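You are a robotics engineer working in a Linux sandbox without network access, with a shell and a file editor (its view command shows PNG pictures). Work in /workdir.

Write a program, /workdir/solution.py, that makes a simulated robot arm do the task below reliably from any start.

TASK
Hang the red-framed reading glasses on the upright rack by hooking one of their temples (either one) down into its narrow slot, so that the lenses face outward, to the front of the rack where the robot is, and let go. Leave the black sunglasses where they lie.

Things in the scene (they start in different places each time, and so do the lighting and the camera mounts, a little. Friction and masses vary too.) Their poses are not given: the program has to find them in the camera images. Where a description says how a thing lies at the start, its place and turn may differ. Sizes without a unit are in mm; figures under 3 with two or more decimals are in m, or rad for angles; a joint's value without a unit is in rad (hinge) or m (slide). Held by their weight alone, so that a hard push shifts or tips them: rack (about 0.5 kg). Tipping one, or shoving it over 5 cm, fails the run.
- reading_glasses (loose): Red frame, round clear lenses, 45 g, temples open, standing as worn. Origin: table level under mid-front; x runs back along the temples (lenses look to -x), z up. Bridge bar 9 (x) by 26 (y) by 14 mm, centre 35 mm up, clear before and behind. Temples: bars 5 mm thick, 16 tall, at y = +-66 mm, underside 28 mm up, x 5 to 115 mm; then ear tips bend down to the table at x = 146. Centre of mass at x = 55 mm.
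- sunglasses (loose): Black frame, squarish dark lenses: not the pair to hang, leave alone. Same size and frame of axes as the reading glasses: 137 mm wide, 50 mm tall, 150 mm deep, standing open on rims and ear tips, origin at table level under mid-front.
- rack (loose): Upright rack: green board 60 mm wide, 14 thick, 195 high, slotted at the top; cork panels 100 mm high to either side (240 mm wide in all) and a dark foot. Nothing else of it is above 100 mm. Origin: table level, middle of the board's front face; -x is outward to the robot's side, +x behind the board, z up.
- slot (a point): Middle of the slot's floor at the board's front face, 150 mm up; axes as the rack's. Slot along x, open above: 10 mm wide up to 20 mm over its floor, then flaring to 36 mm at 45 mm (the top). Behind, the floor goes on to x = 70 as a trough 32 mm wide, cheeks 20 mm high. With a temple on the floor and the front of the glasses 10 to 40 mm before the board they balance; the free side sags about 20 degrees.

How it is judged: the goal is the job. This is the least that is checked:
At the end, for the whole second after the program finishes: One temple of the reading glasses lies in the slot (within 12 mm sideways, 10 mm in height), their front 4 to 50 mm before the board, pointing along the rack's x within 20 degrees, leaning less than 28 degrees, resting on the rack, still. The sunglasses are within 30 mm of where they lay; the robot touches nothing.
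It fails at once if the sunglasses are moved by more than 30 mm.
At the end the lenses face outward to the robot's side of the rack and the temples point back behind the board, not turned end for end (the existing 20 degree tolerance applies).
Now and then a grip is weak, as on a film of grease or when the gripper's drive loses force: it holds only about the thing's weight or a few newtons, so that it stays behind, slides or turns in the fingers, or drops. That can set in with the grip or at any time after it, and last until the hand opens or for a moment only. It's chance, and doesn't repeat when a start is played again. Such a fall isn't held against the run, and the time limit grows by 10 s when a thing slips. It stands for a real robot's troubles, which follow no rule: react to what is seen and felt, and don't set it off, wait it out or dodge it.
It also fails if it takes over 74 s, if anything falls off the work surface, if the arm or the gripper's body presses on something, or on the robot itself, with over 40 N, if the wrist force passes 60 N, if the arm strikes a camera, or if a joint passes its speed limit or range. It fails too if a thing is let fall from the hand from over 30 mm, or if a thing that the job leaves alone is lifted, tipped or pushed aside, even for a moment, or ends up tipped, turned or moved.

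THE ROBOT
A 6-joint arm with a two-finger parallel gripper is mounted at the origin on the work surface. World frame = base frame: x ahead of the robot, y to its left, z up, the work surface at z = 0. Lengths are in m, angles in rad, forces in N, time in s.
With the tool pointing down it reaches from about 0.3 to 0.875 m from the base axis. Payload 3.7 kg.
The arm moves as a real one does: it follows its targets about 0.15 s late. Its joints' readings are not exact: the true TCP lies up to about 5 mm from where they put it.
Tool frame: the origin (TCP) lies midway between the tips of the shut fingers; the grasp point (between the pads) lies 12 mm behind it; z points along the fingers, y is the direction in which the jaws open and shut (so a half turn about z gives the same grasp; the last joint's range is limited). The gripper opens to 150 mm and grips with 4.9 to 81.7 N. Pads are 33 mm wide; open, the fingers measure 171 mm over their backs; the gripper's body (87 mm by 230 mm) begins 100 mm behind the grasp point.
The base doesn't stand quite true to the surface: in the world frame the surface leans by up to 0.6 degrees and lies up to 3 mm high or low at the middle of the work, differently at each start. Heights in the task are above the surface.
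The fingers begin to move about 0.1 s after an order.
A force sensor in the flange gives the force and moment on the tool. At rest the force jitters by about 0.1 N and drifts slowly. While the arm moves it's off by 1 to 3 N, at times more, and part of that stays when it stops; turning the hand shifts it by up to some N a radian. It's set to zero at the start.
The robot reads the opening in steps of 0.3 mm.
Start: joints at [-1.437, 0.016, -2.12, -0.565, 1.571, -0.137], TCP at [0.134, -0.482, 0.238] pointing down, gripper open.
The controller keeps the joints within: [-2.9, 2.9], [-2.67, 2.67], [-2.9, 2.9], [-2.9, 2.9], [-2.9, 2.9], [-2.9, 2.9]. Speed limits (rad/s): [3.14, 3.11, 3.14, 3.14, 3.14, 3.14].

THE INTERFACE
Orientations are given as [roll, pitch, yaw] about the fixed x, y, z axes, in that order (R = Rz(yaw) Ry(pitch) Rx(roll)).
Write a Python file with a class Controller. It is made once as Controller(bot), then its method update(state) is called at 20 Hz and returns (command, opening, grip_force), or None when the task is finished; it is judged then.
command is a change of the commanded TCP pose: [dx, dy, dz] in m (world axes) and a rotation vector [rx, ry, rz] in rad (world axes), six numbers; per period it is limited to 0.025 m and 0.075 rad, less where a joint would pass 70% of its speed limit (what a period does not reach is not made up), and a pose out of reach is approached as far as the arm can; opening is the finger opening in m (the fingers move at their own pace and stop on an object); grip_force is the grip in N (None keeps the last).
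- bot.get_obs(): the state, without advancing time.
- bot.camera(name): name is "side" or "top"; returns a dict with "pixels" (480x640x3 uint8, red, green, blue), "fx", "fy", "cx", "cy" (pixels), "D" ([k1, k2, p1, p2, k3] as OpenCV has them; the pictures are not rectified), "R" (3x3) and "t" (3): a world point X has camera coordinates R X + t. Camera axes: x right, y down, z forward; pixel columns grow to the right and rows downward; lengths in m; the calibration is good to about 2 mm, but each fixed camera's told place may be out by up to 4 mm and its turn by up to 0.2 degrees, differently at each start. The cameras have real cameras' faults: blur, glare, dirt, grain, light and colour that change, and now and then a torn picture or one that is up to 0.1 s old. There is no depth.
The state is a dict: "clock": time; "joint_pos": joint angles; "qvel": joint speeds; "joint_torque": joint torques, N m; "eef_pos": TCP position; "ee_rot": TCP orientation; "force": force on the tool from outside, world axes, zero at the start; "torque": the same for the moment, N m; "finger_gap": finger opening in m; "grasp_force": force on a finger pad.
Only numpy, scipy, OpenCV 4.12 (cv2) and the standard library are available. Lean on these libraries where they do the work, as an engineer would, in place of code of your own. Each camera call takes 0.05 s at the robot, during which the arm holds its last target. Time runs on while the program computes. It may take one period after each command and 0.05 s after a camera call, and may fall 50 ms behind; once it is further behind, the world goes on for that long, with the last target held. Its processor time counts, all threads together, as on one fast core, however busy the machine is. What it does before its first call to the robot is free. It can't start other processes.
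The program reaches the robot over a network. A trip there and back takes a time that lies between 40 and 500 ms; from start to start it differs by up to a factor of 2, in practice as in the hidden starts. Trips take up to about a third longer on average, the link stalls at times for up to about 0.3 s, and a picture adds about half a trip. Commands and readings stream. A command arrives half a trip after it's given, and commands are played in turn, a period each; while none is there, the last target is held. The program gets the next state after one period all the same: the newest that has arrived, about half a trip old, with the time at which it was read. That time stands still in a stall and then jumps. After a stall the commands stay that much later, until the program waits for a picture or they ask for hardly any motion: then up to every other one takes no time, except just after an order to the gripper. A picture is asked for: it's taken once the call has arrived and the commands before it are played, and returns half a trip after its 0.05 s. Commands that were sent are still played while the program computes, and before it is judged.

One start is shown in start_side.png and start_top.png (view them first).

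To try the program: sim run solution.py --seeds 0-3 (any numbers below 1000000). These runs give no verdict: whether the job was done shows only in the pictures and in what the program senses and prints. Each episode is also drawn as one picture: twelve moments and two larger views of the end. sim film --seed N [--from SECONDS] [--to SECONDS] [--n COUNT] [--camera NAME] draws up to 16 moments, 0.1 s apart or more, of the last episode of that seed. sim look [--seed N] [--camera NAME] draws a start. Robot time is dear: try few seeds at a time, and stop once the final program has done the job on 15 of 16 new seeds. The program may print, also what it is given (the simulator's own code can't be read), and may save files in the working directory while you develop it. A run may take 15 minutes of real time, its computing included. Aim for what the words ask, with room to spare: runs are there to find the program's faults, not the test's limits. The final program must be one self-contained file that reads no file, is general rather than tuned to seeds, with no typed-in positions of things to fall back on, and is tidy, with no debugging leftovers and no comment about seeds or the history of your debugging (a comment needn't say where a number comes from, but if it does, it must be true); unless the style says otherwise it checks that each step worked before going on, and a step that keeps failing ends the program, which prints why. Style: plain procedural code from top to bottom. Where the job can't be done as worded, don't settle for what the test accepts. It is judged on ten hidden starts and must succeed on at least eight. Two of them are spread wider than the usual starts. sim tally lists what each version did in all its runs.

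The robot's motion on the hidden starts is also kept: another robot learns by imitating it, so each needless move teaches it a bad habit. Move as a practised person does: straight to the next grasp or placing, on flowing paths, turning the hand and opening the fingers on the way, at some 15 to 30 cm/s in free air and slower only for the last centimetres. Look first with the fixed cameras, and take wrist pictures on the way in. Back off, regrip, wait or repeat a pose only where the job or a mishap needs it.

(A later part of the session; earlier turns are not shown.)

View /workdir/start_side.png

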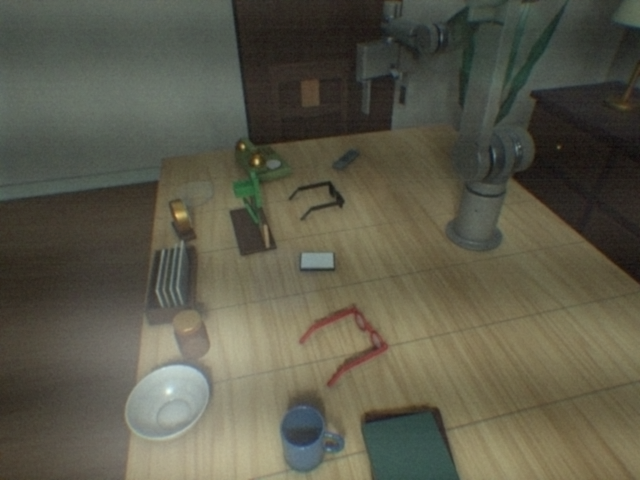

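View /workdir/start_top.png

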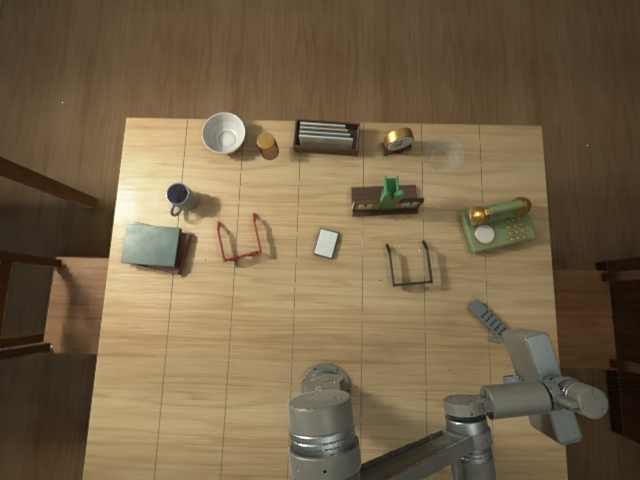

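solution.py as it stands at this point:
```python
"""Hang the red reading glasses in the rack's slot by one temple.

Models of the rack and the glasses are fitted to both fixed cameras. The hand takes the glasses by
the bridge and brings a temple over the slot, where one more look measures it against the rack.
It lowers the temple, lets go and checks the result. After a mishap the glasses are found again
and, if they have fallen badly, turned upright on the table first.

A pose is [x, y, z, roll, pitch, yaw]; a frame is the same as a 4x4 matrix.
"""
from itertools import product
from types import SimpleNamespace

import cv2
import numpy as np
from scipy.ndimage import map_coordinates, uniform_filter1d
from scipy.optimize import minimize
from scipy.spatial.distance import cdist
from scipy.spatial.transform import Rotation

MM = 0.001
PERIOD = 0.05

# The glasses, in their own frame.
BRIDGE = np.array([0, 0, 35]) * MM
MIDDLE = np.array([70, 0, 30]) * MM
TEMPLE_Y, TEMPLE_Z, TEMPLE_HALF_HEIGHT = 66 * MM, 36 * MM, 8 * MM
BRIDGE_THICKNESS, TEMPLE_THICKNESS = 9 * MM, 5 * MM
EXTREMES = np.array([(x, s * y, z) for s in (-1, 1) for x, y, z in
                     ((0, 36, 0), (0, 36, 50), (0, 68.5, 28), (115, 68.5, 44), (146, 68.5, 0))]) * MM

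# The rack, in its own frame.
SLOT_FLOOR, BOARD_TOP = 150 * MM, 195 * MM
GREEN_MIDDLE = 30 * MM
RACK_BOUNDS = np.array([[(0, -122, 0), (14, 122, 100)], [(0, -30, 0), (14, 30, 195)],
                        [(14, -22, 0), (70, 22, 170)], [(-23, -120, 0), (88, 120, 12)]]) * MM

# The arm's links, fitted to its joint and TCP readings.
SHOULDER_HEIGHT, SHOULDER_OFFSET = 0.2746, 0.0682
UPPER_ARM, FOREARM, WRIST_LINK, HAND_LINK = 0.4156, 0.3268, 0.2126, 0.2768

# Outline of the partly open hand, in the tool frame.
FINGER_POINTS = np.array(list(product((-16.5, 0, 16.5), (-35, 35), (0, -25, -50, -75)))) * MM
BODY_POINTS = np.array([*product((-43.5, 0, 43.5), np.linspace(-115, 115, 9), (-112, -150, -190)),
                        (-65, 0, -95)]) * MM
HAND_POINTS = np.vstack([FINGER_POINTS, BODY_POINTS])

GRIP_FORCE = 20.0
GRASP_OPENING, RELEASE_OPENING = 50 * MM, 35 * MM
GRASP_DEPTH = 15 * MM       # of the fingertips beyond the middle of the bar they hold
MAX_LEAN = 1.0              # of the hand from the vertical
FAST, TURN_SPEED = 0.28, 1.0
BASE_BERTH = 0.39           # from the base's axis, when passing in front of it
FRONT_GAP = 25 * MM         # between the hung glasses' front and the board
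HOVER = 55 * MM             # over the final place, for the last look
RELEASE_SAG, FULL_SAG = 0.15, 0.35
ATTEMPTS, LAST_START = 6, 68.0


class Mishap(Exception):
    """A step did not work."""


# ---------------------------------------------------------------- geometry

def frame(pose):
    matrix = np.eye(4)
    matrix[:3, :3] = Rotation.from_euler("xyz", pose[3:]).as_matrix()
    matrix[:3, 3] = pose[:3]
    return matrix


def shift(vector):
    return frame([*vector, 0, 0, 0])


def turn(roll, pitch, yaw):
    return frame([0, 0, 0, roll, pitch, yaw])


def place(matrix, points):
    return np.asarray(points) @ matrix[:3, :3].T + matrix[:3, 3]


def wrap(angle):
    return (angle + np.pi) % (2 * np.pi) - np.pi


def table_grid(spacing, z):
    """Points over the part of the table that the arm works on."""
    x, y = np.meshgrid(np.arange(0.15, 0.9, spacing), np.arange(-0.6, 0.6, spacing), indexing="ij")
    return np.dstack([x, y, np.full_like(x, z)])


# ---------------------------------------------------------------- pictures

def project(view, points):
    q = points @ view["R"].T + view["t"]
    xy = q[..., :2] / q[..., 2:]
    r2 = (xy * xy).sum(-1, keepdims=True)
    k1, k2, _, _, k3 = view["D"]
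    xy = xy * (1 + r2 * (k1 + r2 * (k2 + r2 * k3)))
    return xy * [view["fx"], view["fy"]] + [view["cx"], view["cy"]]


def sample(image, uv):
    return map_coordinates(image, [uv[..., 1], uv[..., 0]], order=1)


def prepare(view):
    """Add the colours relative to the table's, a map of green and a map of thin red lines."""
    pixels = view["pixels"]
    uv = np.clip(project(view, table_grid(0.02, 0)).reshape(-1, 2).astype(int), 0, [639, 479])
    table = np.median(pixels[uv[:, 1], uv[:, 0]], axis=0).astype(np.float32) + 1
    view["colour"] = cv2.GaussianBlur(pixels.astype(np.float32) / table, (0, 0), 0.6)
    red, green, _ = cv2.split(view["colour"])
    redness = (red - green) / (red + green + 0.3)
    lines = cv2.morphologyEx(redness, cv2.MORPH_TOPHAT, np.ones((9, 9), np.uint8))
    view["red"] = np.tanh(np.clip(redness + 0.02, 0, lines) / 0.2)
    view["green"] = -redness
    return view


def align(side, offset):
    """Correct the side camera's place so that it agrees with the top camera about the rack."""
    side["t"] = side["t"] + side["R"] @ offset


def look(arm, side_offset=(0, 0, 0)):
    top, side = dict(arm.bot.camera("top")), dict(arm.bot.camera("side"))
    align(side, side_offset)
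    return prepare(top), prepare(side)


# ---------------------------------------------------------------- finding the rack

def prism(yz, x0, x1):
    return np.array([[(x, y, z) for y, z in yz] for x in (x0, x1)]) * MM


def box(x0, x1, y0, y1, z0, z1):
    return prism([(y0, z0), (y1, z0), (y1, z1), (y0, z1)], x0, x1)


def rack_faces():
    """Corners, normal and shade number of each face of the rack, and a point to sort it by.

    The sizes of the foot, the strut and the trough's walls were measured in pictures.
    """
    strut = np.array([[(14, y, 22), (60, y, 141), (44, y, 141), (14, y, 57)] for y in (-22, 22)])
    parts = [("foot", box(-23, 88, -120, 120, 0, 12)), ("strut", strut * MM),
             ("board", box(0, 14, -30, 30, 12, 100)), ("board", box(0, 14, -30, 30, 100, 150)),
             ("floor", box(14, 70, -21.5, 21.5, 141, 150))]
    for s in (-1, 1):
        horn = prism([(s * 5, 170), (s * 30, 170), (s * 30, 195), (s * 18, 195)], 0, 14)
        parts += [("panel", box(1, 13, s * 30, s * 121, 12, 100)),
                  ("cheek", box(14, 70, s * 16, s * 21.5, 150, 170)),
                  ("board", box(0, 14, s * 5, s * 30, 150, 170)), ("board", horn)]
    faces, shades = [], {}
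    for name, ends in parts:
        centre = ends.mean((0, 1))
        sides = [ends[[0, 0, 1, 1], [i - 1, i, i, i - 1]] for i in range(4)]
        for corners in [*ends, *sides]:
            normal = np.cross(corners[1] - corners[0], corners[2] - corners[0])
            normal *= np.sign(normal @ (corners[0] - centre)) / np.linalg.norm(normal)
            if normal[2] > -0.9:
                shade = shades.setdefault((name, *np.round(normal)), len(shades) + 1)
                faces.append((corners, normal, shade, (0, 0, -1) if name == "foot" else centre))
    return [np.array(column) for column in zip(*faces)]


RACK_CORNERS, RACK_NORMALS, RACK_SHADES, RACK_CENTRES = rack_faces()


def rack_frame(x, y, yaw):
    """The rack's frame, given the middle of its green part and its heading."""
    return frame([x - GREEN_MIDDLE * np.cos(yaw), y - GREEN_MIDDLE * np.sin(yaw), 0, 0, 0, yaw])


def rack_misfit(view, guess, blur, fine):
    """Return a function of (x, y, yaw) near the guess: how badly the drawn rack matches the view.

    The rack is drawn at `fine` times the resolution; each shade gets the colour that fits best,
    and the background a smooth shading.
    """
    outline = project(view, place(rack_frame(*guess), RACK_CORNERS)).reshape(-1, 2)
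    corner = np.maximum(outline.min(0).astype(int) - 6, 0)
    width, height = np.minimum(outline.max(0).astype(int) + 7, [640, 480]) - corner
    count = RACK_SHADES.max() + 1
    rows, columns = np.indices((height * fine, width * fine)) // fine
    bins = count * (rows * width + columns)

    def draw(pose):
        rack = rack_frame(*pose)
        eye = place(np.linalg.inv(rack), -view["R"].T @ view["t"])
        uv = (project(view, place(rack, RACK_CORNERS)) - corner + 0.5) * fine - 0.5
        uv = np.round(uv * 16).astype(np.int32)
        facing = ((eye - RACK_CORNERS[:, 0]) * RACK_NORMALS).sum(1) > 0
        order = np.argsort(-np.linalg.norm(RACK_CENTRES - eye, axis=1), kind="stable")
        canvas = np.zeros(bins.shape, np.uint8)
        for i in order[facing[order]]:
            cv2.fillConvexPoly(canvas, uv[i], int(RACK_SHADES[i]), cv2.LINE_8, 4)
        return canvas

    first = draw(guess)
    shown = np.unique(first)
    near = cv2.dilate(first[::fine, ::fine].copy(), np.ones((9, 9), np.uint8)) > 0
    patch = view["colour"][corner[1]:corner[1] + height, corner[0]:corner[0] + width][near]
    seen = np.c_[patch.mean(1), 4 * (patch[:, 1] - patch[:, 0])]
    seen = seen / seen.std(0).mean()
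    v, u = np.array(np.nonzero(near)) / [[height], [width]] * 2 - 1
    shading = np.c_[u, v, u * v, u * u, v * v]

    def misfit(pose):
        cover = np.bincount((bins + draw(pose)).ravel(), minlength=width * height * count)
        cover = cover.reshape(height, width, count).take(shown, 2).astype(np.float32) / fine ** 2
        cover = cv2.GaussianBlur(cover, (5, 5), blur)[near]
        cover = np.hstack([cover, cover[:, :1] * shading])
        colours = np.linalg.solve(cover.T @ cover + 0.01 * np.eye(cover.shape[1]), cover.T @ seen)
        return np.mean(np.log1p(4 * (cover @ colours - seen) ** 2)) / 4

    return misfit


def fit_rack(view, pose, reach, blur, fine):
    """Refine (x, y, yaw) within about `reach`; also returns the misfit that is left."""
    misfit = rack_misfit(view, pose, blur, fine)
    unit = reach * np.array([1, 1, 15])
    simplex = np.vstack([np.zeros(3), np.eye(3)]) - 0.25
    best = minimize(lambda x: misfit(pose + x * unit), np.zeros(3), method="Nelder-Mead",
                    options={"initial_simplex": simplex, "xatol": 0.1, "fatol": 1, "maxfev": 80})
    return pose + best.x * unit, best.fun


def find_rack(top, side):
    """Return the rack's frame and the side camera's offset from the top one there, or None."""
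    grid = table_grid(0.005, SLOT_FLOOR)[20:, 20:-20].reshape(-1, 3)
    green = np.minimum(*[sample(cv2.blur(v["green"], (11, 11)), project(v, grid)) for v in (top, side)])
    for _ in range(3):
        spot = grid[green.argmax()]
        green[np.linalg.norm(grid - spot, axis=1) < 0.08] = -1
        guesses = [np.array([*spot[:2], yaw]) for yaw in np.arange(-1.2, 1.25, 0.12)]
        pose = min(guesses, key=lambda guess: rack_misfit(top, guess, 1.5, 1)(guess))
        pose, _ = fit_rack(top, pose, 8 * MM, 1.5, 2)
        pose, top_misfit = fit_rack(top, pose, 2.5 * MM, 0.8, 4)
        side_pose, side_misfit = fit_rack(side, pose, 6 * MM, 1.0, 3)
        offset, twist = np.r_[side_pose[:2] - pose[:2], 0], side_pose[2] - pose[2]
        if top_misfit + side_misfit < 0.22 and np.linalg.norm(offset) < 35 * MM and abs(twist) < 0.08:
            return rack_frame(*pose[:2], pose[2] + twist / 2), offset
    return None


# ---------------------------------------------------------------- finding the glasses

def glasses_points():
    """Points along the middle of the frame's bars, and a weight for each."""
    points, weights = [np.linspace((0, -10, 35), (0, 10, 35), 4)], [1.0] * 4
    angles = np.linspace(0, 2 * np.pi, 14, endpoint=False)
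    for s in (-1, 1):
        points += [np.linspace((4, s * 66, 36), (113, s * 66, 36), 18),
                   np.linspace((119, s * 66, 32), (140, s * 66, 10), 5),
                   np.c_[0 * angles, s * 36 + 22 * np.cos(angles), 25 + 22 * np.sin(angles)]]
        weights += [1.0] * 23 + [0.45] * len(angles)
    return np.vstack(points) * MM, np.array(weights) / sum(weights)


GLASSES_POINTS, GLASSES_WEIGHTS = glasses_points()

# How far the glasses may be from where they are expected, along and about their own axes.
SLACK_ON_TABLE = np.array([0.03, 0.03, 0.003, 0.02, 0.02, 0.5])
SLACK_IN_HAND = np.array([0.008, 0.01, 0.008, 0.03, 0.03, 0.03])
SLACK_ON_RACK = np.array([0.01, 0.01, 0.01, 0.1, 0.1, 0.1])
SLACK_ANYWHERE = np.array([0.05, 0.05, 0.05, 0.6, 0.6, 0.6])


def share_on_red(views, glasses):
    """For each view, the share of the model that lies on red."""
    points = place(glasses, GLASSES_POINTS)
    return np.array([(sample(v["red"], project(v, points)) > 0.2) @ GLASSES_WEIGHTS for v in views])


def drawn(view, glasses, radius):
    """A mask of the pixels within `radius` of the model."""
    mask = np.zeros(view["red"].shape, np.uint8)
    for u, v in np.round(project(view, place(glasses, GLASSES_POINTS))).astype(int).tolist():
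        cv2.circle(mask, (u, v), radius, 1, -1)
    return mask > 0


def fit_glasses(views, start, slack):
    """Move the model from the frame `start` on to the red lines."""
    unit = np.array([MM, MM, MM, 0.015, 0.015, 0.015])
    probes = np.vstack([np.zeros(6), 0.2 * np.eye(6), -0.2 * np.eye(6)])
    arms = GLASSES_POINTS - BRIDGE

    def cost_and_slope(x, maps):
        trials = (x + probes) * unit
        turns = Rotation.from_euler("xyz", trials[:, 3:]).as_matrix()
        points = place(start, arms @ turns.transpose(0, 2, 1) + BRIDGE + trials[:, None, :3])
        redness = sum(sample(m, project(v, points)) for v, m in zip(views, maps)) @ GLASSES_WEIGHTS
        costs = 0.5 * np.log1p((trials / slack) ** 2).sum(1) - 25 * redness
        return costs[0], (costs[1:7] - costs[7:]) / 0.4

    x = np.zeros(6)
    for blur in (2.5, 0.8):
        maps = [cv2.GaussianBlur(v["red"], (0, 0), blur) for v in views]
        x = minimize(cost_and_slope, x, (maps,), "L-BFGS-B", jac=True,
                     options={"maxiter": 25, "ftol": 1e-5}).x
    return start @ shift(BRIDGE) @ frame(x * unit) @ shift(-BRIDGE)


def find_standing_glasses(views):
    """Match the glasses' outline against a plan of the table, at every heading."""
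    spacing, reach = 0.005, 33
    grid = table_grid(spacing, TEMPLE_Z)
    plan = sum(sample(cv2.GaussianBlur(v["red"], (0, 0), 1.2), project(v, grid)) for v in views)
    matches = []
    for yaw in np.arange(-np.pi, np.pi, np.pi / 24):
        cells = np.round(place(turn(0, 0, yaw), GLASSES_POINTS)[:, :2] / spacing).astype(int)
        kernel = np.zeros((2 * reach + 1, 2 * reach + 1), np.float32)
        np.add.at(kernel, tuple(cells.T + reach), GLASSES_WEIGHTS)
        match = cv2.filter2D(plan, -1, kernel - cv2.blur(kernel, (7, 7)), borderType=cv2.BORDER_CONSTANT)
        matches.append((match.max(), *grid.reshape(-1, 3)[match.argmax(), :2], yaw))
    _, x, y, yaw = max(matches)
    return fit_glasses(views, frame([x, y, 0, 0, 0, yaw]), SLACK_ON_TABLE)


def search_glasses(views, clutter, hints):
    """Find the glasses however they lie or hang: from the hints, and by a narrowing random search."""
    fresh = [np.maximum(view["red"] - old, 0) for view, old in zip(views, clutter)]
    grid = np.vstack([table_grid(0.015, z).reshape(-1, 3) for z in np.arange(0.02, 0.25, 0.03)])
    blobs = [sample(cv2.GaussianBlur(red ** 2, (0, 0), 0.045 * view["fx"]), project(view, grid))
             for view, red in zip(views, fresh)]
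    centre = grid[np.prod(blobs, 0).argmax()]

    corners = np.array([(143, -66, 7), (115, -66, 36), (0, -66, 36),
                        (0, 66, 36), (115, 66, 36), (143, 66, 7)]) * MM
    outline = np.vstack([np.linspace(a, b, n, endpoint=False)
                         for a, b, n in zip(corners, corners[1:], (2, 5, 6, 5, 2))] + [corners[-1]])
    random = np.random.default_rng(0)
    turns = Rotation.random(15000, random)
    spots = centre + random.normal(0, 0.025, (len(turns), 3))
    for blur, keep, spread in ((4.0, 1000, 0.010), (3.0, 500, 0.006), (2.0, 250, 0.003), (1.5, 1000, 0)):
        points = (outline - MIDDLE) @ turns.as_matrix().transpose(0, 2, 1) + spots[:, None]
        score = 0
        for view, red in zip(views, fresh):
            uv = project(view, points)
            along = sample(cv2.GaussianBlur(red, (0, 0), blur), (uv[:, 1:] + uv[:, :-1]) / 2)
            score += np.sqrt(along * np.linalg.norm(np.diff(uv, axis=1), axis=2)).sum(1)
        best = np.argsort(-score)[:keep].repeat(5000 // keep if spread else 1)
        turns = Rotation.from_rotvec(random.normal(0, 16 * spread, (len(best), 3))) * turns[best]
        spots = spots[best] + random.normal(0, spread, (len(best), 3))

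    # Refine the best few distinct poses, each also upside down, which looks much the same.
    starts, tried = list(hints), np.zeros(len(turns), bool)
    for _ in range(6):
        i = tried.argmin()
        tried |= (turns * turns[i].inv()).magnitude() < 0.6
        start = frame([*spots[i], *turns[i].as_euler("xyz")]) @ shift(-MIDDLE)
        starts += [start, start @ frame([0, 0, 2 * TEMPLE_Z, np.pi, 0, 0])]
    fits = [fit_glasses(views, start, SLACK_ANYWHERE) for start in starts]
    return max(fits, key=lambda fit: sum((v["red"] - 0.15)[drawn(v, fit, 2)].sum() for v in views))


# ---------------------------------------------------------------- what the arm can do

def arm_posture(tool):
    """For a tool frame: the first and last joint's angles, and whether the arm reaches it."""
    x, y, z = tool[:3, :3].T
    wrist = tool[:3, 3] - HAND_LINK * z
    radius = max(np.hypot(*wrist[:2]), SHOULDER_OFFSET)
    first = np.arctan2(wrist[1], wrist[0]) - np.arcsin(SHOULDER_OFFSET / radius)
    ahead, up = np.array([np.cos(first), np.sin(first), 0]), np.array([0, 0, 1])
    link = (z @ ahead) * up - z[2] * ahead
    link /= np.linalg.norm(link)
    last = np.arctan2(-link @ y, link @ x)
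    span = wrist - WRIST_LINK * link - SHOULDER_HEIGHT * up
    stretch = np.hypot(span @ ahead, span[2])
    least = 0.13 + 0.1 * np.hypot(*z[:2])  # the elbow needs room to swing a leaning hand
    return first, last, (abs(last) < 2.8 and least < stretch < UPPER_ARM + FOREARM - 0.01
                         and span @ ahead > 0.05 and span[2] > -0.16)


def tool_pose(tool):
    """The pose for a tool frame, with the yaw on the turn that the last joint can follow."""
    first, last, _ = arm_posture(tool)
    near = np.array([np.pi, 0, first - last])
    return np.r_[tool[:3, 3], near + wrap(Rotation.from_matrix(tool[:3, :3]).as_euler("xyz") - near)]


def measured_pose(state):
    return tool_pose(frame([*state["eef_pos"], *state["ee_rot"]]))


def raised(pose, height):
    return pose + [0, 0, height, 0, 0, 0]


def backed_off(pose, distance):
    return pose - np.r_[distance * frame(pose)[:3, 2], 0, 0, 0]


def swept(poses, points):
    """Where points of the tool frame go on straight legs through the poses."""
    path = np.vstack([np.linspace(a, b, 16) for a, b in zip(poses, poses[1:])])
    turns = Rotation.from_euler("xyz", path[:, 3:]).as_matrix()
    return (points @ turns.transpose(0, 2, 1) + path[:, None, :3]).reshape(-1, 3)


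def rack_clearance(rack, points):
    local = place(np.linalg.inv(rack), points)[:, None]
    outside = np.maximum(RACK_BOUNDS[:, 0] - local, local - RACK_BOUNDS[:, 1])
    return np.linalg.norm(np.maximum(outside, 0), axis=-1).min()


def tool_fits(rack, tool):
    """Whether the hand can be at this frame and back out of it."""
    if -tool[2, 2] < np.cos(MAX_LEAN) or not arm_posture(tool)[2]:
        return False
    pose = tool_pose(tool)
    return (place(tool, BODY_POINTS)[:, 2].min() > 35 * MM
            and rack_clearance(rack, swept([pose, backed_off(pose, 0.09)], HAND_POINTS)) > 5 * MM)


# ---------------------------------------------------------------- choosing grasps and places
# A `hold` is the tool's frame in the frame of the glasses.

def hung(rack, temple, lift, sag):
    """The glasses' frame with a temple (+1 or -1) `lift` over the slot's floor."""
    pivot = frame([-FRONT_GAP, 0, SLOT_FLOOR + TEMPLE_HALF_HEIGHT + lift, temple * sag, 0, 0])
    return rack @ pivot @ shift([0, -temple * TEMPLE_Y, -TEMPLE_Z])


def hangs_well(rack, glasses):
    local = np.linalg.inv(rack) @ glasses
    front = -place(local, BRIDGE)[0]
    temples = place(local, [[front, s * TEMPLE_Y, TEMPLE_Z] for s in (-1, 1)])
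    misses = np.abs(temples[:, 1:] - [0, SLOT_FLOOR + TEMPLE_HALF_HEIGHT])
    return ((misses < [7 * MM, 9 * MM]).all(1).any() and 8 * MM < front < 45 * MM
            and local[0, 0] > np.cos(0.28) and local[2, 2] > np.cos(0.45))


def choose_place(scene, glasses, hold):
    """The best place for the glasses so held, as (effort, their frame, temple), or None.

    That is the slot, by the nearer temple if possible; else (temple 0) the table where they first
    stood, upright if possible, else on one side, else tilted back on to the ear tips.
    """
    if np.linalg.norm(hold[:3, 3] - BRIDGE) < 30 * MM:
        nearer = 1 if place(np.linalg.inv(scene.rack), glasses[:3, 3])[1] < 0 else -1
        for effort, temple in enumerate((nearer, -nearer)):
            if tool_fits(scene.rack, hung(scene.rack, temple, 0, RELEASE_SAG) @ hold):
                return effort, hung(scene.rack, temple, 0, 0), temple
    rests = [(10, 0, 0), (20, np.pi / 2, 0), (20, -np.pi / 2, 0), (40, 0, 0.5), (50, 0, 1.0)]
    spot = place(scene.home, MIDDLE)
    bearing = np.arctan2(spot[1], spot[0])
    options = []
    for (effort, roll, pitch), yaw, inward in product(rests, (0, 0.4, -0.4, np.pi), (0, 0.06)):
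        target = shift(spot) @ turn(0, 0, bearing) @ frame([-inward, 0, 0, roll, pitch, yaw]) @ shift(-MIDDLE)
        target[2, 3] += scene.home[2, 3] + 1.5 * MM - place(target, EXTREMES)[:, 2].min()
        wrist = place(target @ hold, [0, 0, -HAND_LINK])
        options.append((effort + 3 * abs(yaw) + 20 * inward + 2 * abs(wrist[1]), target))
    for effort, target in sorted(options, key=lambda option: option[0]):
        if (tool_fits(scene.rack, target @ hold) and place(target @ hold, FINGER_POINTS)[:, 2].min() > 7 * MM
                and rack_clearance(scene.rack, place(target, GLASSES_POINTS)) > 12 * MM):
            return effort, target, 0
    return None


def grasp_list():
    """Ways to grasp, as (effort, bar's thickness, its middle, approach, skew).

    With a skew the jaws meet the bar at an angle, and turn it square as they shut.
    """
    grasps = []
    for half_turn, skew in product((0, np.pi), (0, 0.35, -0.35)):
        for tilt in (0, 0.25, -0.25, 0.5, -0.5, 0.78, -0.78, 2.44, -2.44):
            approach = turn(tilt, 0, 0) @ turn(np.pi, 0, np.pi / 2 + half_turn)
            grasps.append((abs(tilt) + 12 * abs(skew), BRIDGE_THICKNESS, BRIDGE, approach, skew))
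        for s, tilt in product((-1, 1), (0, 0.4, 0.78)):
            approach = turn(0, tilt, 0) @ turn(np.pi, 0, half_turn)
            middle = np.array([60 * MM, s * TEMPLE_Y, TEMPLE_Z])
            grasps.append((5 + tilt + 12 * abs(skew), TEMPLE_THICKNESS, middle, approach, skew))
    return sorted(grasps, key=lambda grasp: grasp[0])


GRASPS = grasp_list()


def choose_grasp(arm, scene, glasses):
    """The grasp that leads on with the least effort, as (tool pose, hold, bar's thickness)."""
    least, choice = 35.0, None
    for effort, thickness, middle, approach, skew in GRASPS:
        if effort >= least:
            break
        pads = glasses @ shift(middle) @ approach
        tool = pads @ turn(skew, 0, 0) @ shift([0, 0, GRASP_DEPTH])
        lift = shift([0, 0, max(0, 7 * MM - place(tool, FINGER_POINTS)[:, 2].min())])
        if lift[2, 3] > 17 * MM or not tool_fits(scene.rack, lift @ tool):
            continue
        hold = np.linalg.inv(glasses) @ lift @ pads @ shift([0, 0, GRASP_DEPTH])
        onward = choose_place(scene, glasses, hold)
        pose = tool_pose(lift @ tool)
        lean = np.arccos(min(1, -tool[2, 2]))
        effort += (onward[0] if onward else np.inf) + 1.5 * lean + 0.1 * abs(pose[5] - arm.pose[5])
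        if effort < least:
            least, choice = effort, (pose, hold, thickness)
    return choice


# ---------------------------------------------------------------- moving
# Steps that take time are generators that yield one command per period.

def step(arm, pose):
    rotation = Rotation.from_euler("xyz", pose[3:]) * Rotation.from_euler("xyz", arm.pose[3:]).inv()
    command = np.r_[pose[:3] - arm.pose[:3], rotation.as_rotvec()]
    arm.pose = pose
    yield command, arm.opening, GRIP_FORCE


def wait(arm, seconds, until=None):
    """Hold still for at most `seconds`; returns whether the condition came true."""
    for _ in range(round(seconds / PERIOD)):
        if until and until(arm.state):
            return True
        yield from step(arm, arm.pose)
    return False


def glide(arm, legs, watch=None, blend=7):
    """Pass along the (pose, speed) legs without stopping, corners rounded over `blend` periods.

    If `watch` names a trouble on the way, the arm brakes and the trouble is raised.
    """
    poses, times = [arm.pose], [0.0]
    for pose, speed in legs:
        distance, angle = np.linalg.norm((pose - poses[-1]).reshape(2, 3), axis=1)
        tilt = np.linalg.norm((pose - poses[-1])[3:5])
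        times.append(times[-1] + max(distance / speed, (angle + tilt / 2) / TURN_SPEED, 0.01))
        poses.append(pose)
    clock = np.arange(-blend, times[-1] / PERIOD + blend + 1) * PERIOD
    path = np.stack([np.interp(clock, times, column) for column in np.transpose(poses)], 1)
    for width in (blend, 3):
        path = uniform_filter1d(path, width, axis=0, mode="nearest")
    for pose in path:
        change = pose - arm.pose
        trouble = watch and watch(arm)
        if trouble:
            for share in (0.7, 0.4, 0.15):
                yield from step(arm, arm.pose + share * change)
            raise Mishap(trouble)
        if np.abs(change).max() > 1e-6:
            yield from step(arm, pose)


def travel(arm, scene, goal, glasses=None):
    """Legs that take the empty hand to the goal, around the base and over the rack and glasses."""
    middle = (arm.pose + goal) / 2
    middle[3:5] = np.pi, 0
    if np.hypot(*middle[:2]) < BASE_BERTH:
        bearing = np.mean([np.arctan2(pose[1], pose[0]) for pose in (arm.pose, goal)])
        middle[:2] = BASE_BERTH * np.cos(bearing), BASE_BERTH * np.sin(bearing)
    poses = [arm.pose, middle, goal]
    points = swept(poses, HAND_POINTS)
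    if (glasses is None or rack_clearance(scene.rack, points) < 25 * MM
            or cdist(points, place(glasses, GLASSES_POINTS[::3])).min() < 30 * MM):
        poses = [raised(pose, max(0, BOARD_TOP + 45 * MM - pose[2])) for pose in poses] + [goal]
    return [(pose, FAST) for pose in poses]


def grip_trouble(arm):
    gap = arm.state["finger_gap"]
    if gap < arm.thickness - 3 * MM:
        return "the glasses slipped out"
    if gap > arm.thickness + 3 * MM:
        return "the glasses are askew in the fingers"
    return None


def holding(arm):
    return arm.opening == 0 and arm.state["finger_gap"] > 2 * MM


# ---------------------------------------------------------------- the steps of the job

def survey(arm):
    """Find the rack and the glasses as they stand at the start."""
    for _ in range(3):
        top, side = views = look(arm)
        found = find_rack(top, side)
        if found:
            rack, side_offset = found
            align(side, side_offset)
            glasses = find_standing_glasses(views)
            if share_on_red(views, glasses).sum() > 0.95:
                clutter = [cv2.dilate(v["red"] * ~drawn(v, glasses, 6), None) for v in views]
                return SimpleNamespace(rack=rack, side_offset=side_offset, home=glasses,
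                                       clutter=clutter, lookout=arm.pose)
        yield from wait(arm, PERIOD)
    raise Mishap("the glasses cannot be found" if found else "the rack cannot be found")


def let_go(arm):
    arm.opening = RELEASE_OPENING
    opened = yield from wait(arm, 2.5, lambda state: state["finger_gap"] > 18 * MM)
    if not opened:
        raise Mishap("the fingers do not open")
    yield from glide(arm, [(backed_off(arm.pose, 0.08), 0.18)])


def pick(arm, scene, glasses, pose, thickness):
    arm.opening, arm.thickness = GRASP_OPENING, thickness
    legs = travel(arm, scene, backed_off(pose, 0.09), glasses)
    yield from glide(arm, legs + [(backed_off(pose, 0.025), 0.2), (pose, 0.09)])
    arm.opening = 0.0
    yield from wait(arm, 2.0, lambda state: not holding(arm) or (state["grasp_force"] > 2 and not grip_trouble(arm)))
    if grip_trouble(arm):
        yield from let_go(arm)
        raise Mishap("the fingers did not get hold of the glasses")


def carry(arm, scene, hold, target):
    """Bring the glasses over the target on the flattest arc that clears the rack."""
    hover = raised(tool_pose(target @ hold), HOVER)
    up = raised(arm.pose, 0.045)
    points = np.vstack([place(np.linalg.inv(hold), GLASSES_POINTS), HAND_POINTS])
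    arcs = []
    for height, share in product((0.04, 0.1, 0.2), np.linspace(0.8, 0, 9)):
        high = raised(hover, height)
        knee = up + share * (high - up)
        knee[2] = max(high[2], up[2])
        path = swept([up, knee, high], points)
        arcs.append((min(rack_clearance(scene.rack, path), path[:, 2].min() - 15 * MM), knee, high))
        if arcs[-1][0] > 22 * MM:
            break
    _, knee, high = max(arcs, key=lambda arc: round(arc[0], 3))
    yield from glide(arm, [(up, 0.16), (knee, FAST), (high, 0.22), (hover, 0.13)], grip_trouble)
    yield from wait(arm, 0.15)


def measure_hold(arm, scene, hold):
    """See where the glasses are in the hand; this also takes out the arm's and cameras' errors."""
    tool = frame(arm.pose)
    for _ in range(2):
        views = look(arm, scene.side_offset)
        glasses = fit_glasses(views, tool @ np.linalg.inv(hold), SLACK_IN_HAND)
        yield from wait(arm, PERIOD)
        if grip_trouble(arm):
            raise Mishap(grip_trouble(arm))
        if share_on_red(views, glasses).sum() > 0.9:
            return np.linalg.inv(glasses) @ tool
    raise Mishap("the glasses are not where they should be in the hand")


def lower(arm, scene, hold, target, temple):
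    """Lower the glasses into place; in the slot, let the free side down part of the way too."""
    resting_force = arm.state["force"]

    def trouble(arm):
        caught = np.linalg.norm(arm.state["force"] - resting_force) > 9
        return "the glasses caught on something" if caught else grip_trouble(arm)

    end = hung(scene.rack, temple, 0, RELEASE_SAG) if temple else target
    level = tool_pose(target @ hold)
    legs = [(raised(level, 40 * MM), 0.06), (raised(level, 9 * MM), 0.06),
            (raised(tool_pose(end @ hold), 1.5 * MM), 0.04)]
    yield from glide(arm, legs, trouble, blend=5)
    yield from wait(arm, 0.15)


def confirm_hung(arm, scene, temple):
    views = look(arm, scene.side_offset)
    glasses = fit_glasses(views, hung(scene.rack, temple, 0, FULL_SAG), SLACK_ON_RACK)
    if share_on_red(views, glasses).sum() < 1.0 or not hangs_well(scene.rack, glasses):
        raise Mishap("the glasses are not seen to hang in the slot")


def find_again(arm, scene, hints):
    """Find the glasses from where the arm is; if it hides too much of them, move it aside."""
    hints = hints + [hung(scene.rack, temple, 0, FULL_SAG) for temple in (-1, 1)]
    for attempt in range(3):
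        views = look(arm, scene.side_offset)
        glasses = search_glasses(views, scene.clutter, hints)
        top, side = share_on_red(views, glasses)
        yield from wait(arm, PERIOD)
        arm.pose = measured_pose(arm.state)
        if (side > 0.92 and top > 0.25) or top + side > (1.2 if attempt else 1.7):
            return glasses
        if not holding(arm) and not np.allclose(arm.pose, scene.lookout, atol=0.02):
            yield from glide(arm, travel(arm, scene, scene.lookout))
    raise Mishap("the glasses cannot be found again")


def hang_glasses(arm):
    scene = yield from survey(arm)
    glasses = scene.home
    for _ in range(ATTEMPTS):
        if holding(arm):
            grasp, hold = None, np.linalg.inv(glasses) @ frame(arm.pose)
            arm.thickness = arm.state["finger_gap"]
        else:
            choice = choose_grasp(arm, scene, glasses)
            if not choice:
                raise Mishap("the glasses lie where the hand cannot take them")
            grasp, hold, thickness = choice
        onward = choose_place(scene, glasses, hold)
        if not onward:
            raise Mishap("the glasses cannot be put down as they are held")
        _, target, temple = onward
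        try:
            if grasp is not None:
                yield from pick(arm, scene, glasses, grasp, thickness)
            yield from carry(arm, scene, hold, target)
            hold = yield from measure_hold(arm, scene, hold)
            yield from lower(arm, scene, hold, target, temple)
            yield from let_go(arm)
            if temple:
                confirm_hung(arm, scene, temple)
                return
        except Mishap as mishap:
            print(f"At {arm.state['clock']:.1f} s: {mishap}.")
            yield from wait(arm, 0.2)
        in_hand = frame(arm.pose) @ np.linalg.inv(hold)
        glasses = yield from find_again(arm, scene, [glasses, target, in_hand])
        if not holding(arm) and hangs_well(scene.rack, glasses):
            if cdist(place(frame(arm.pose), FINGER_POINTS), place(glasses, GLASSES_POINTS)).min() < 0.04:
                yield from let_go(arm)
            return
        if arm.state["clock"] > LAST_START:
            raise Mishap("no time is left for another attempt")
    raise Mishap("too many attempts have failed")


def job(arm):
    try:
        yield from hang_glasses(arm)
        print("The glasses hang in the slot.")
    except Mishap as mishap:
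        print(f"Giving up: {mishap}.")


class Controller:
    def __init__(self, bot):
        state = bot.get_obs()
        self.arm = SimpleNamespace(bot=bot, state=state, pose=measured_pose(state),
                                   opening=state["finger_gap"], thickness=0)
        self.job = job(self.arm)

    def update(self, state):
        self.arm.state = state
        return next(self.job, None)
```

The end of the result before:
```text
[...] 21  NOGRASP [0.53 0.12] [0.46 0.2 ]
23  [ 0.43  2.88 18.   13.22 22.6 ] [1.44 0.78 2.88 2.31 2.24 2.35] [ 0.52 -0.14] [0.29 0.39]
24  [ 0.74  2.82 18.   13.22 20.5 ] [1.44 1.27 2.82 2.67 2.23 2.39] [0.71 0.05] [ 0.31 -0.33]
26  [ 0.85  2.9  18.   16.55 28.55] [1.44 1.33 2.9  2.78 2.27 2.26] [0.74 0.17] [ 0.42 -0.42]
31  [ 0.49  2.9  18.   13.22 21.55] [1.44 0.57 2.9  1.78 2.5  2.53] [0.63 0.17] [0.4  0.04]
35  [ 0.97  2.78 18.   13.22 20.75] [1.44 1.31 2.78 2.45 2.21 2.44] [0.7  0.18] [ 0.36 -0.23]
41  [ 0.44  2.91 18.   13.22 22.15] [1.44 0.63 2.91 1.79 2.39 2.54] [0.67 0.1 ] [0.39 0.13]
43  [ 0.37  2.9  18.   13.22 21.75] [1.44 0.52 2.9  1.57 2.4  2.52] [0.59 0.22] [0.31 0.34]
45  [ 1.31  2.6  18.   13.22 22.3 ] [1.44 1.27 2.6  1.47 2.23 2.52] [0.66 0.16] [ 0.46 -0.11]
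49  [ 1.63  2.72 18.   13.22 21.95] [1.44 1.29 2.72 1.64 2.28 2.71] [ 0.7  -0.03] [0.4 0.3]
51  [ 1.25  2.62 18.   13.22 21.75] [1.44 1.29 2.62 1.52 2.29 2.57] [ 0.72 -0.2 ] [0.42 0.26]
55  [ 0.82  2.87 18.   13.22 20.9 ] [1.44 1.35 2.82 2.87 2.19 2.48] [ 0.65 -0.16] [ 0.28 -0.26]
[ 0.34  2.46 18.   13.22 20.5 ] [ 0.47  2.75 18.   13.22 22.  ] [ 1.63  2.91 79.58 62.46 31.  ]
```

```bash
cd /workdir; python3 - <<'E'
s=open('solution.py').read()
a=s.index("def arm_posture"); b=s.index("def measured_pose")
s=s[:a]+'''def joint_angles(tool):
    """The joints for a tool frame, elbow up. Out of reach, the elbow comes out straight or shut."""
    x, y, z = tool[:3, :3].T
    wrist = tool[:3, 3] - HAND_LINK * z
    radius = max(np.hypot(*wrist[:2]), SHOULDER_OFFSET)
    base = np.arctan2(wrist[1], wrist[0]) - np.arcsin(SHOULDER_OFFSET / radius)
    ahead, left, up = turn(0, 0, base)[:3, :3].T
    slope = np.arctan2(-z @ up, z @ ahead)
    link = np.sin(slope) * ahead + np.cos(slope) * up
    span = wrist - WRIST_LINK * link - SHOULDER_HEIGHT * up
    bend = np.arccos(np.clip((span @ span - SHOULDER_OFFSET ** 2 - UPPER_ARM ** 2 - FOREARM ** 2)
                             / (2 * UPPER_ARM * FOREARM), -1, 1))
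    shoulder = (np.arctan2(span @ ahead, span @ up)
                - np.arctan2(FOREARM * np.sin(bend), UPPER_ARM + FOREARM * np.cos(bend)))
    return np.array([base, shoulder, -bend, slope - shoulder - bend,
                     np.arccos(-z @ left), np.arctan2(-link @ y, link @ x)])


def reachable(tool):
    """Whether the joints have room; the elbow needs more of it to swing a leaning hand."""
    _, shoulder, elbow, wrist, _, last = joint_angles(tool)
    lean = np.hypot(*tool[:2, 2])
    return abs(shoulder) < 1.4 and 0.3 < -elbow < 2.88 - 0.3 * lean and max(abs(wrist), abs(last)) < 2.8


def tool_pose(tool):
    """The pose for a tool frame, with the yaw on the turn that the last joint can follow."""
    joints = joint_angles(tool)
    near = np.array([np.pi, 0, joints[0] - joints[5]])
    return np.r_[tool[:3, 3], near + wrap(Rotation.from_matrix(tool[:3, :3]).as_euler("xyz") - near)]


'''+s[b:]
s=s.replace("not arm_posture(tool)[2]","not reachable(tool)")
s=s.replace('''def step(arm, pose):
    rotation = Rotation.from_euler("xyz", pose[3:]) * Rotation.from_euler("xyz", arm.pose[3:]).inv()
    command = np.r_[pose[:3] - arm.pose[:3], rotation.as_rotvec()]
    arm.pose = pose
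    yield command, arm.opening, GRIP_FORCE
''','''def step(arm, goal):
    """Move to a nearby pose in one period, or in more if a joint would turn too fast."""
    swing = np.abs(wrap(joint_angles(frame(goal)) - joint_angles(frame(arm.pose)))).max()
    for pose in np.linspace(arm.pose, goal, 2 + int(swing / (JOINT_SPEED * PERIOD)))[1:]:
        rotation = Rotation.from_euler("xyz", pose[3:]) * Rotation.from_euler("xyz", arm.pose[3:]).inv()
        command = np.r_[pose[:3] - arm.pose[:3], rotation.as_rotvec()]
        arm.pose = pose
        yield command, arm.opening, GRIP_FORCE
''').replace("FAST, TURN_SPEED = 0.28, 1.0","FAST, TURN_SPEED, JOINT_SPEED = 0.28, 1.0, 1.8")
s=s.replace('''        target = shift(spot) @ turn(0, 0, bearing) @ frame([-inward, 0, 0, roll, pitch, yaw]) @ shift(-MIDDLE)
''','''        target = frame([*spot, 0, 0, bearing]) @ frame([-inward, 0, 0, roll, pitch, yaw]) @ shift(-MIDDLE)
''')
s=s.replace('''    yield from wait(arm, 2.0, lambda state: not holding(arm) or (state["grasp_force"] > 2 and not grip_trouble(arm)))
''','''    yield from wait(arm, 2.0, lambda: not holding(arm) or (arm.state["grasp_force"] > 2 and not grip_trouble(arm)))
''').replace('lambda state: state["finger_gap"] > 18','lambda: arm.state["finger_gap"] > 18').replace("until(arm.state)","until()")
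s=s.replace('''    yield from wait(arm, 2.0, lambda: not holding(arm) or (arm.state["grasp_force"] > 2 and not grip_trouble(arm)))
''','''
    def shut():
        return not holding(arm) or (arm.state["grasp_force"] > 2 and not grip_trouble(arm))

    yield from wait(arm, 2.0, shut)
''')
open('solution.py','w').write(s)
k=open('kin.py').read()
a=k.index("def ik"); b=k.index("rng=")
open('kin.py','w').write(k[:a]+"ik=lambda p:S.joint_angles(S.frame(p))\n"+k[b:])
import pickle,numpy as np, solution as S
L=pickle.load(open('data/run_113022.pkl','rb'))
print(np.max([np.abs(S.joint_angles(S.frame([*s['eef_pos'],*s['ee_rot']]))-s['joint_pos']) for s,_,_ in L['tr']],0))
E
python3 kin.py flip 60; python3 kin.py up 200; (cat solution.py hook.py; echo "DROPS={113022:22}") > dev.py; sim run dev.py --seeds 0; sim run dev.py --seeds 106,115,117
```

```text
[6.05766316e-05 5.02111549e-04 3.11543988e-04 6.39595762e-04
 2.71156204e-05 9.43279510e-05]
1  [ 0.44  2.86 18.   13.22 22.6 ] [1.44 0.65 2.86 1.79 2.44 2.54] [ 0.67 -0.12] [0.32 0.22]
8  LOOP [ 0.52  2.51 79.58 62.46 25.35] [1.44 0.7  2.51 1.51 2.35 2.28] [ 0.65 -0.13] [ 0.55 -0.31]
21  NOGRASP [0.53 0.12] [0.46 0.2 ]
23  [ 0.43  2.88 18.   13.22 22.6 ] [1.44 0.78 2.88 2.31 2.24 2.35] [ 0.52 -0.14] [0.29 0.39]
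26  [ 0.54  2.9  18.   16.55 29.1 ] [1.44 1.33 2.9  2.78 2.27 2.26] [0.74 0.17] [ 0.42 -0.42]
31  [ 0.49  2.9  18.   13.22 21.55] [1.44 0.57 2.9  1.78 2.5  2.53] [0.63 0.17] [0.4  0.04]
35  [ 0.87  2.78 18.   13.22 21.15] [1.44 1.31 2.78 2.45 2.21 2.44] [0.7  0.18] [ 0.36 -0.23]
41  [ 0.44  2.91 18.   13.22 22.15] [1.44 0.63 2.91 1.79 2.39 2.54] [0.67 0.1 ] [0.39 0.13]
43  [ 0.37  2.9  18.   13.22 21.75] [1.44 0.52 2.9  1.57 2.4  2.52] [0.59 0.22] [0.31 0.34]
49  [ 0.83  2.72 18.   13.22 22.1 ] [1.44 1.29 2.72 1.64 2.28 2.71] [ 0.7  -0.03] [0.4 0.3]
51  [ 0.88  2.62 18.   13.22 21.95] [1.44 1.29 2.62 1.52 2.29 2.57] [ 0.72 -0.2 ] [0.42 0.26]
[ 0.34  2.46 18.   13.22 20.85] [ 0.46  2.74 18.   13.22 22.1 ] [ 0.88  2.91 79.58 62.46 31.  ]
[ 0.16  2.12 18.   16.55  6.95] [ 0.32  2.57 18.   16.55  8.45] [ 0.47  2.8  18.   16.55 10.95]
seed 0: ran (44.82 s, 1.31 s of it while the program computed)
  peaks (forces smoothed over 0.04 s; joint_speed as a share of its limit): {'wrist_N': 16.01, 'joint_speed': 0.49}
  printed:
    0.0 seen [450.5, 183.0, 1.1, 0.1, -0.1, -21.9] [0.78 0.99]
    0.0 start rack [683.0, 144.9, 0.0, 0.0, 0.0, 10.1] gl [450.5, 183.0, 1.1, 0.1, -0.1, -21.9] off [-5.1 -0.2  0. ]
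    0.0 grasp [ 0.45  0.18  0.02  3.14  0.   -1.95] hold [0.0, 0.0, 20.0, 180.0, 0.0, -90.0]
    At 7.0 s: the glasses are askew in the fingers.
    7.2 seen [517.3, 193.1, 48.5, 179.3, 0.4, 174.9] [0.14 1.  ]
    11.9 seen [517.5, 192.7, 48.2, 179.4, 0.3, 174.5] [0.86 1.  ]
    13.3 hangs False [-154.5, 76.1, 48.2, 179.4, 0.3, 164.4]
    13.3 grasp [ 0.52  0.2   0.02  3.15  0.71 -1.66] hold [-0.1, 9.8, 30.3, -0.0, -40.2, -90.0]
    23.6 carried to [457.2, 107.7, 71.1, -90.0, -0.0, 16.9] grip 20.0
    24.6 seen [466.2, 108.8, 128.7, -89.6, -0.1, 16.7] [0.76 0.95]
    24.6 hold err [9.0, -2.7, -1.6, 0.4, 0.2, -0.1]
    27.6 seen [459.4, 103.9, 70.2, -88.2, -1.5, 17.6] [0.83 1.  ]
    29.3 hangs False [-227.3, -1.1, 70.2, -88.2, -1.5, 7.5]
    29.3 grasp [0.45 0.13 0.06 3.1  0.76 1.85] hold [0.0, 10.5, 24.3, 180.0, -44.7, 90.0]
    38.4 carried to [669.9, 75.5, 122.0, 0.0, 0.0, 10.1] grip 20.0
    39.4 seen [674.7, 76.6, 176.3, -0.3, 0.3, 9.7] [0.66 0.89]
    39.4 hold err [4.9, 0.2, -0.7, -0.3, 0.3, -0.4]
    42.4 seen [666.8, 94.7, 103.5, 22.7, 0.1, 9.4] [0.91 0.72]
    42.4 hangs True [-24.7, -46.5, 103.5, 22.7, 0.1, -0.7]
    The glasses hang in the slot.
    LOG 113022
seed 0 drawn, picture: /workdir/pics/film_51_0.png
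1 run
seed 106: ran (13.72 s, 0.22 s of it while the program computed)
  peaks (forces smoothed over 0.04 s; joint_speed as a share of its limit): {'wrist_N': 2.8, 'joint_speed': 0.25}
  printed:
    0.0 seen [440.2, -266.0, -0.9, 0.1, 0.1, -1.7] [1.   0.99]
    0.0 start rack [628.0, 72.2, 0.0, 0.0, 0.0, 13.7] gl [440.2, -266.0, -0.9, 0.1, 0.1, -1.7] off [3.1 2.7 0. ]
    0.0 grasp [ 0.44 -0.27  0.02  3.14  0.   -1.6 ] hold [-0.0, 0.0, 20.0, 180.0, 0.0, -90.0]
    7.0 carried to [619.4, 2.1, 122.0, 0.0, 0.0, 13.7] grip 20.0
    8.1 seen [618.2, 1.2, 176.3, 0.1, -0.0, 13.1] [0.51 0.89]
    8.1 hold err [-1.4, -0.6, -0.7, 0.1, -0.0, -0.6]
    11.2 seen [616.0, 21.5, 103.2, 22.4, 0.1, 13.6] [0.49 0.56]
    11.2 hangs True [-23.7, -46.4, 103.2, 22.4, 0.1, -0.1]
    The glasses hang in the slot.
    LOG 375285
seed 115: ran (19.17 s, 0.61 s of it while the program computed)
  peaks (forces smoothed over 0.04 s; joint_speed as a share of its limit): {'wrist_N': 6.19, 'joint_speed': 0.3}
  printed:
    0.0 seen [314.4, -291.9, 1.1, 0.1, -0.1, 15.1] [1.   0.97]
    0.0 start rack [622.3, -41.3, 0.0, 0.0, 0.0, -1.5] gl [314.4, -291.9, 1.1, 0.1, -0.1, 15.1] off [3.2 1.4 0. ]
    0.0 grasp [ 0.31 -0.29  0.02  3.14  0.   -1.31] hold [-0.0, -0.0, 20.0, 180.0, 0.0, -90.0]
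    At 5.4 s: the glasses slipped out.
    5.6 seen [318.7, -287.0, 5.1, 0.4, 2.3, 13.6] [0.29 0.98]
    7.1 hangs False [-297.1, -253.5, 5.1, 0.4, 2.3, 15.1]
    7.1 grasp [ 0.32 -0.29  0.03  3.1   0.01 -1.33] hold [0.0, 0.0, 20.0, 180.0, 0.0, -90.0]
    12.1 carried to [595.6, -106.6, 122.0, 0.0, 0.0, -1.5] grip 19.9
    13.3 seen [596.4, -107.2, 175.1, -0.0, -0.0, -2.1] [0.48 0.95]
    13.3 hold err [0.9, -0.6, -1.9, -0.0, -0.0, -0.6]
    16.4 seen [595.6, -89.0, 102.1, 19.6, 0.8, -2.1] [0.55 0.73]
    16.4 hangs True [-25.4, -48.4, 102.1, 19.6, 0.8, -0.6]
    The glasses hang in the slot.
    LOG 288243
seed 117: ran (16.07 s, 0.15 s of it while the program computed)
  peaks (forces smoothed over 0.04 s; joint_speed as a share of its limit): {'wrist_N': 6.4, 'joint_speed': 0.36}
  printed:
    0.0 seen [475.0, 107.5, -1.0, 0.3, 0.2, -7.0] [1.   0.99]
    0.0 start rack [695.6, 176.9, 0.0, 0.0, 0.0, -14.5] gl [475.0, 107.5, -1.0, 0.3, 0.2, -7.0] off [ 0.3 -3.1  0. ]
    0.0 grasp [ 0.48  0.11  0.02  3.14  0.   -1.69] hold [-0.0, -0.0, 20.0, 180.0, 0.0, -90.0]
    8.5 carried to [654.9, 119.2, 122.0, 0.0, 0.0, -14.5] grip 20.0
    9.9 seen [658.6, 115.7, 176.8, 0.2, 0.2, -14.4] [0.44 0.9 ]
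    9.9 hold err [4.5, -2.5, -0.2, 0.2, 0.2, 0.1]
    12.8 seen [657.7, 135.3, 100.4, 22.1, -0.2, -14.2] [0.57 0.82]
    12.8 hangs True [-26.3, -49.7, 100.4, 22.1, -0.2, 0.3]
    The glasses hang in the slot.
    LOG 344118
seed 106 drawn, picture: /workdir/pics/film_54_106.png
seed 115 drawn, picture: /workdir/pics/film_54_115.png
seed 117 drawn, picture: /workdir/pics/film_54_117.png
3 run
```

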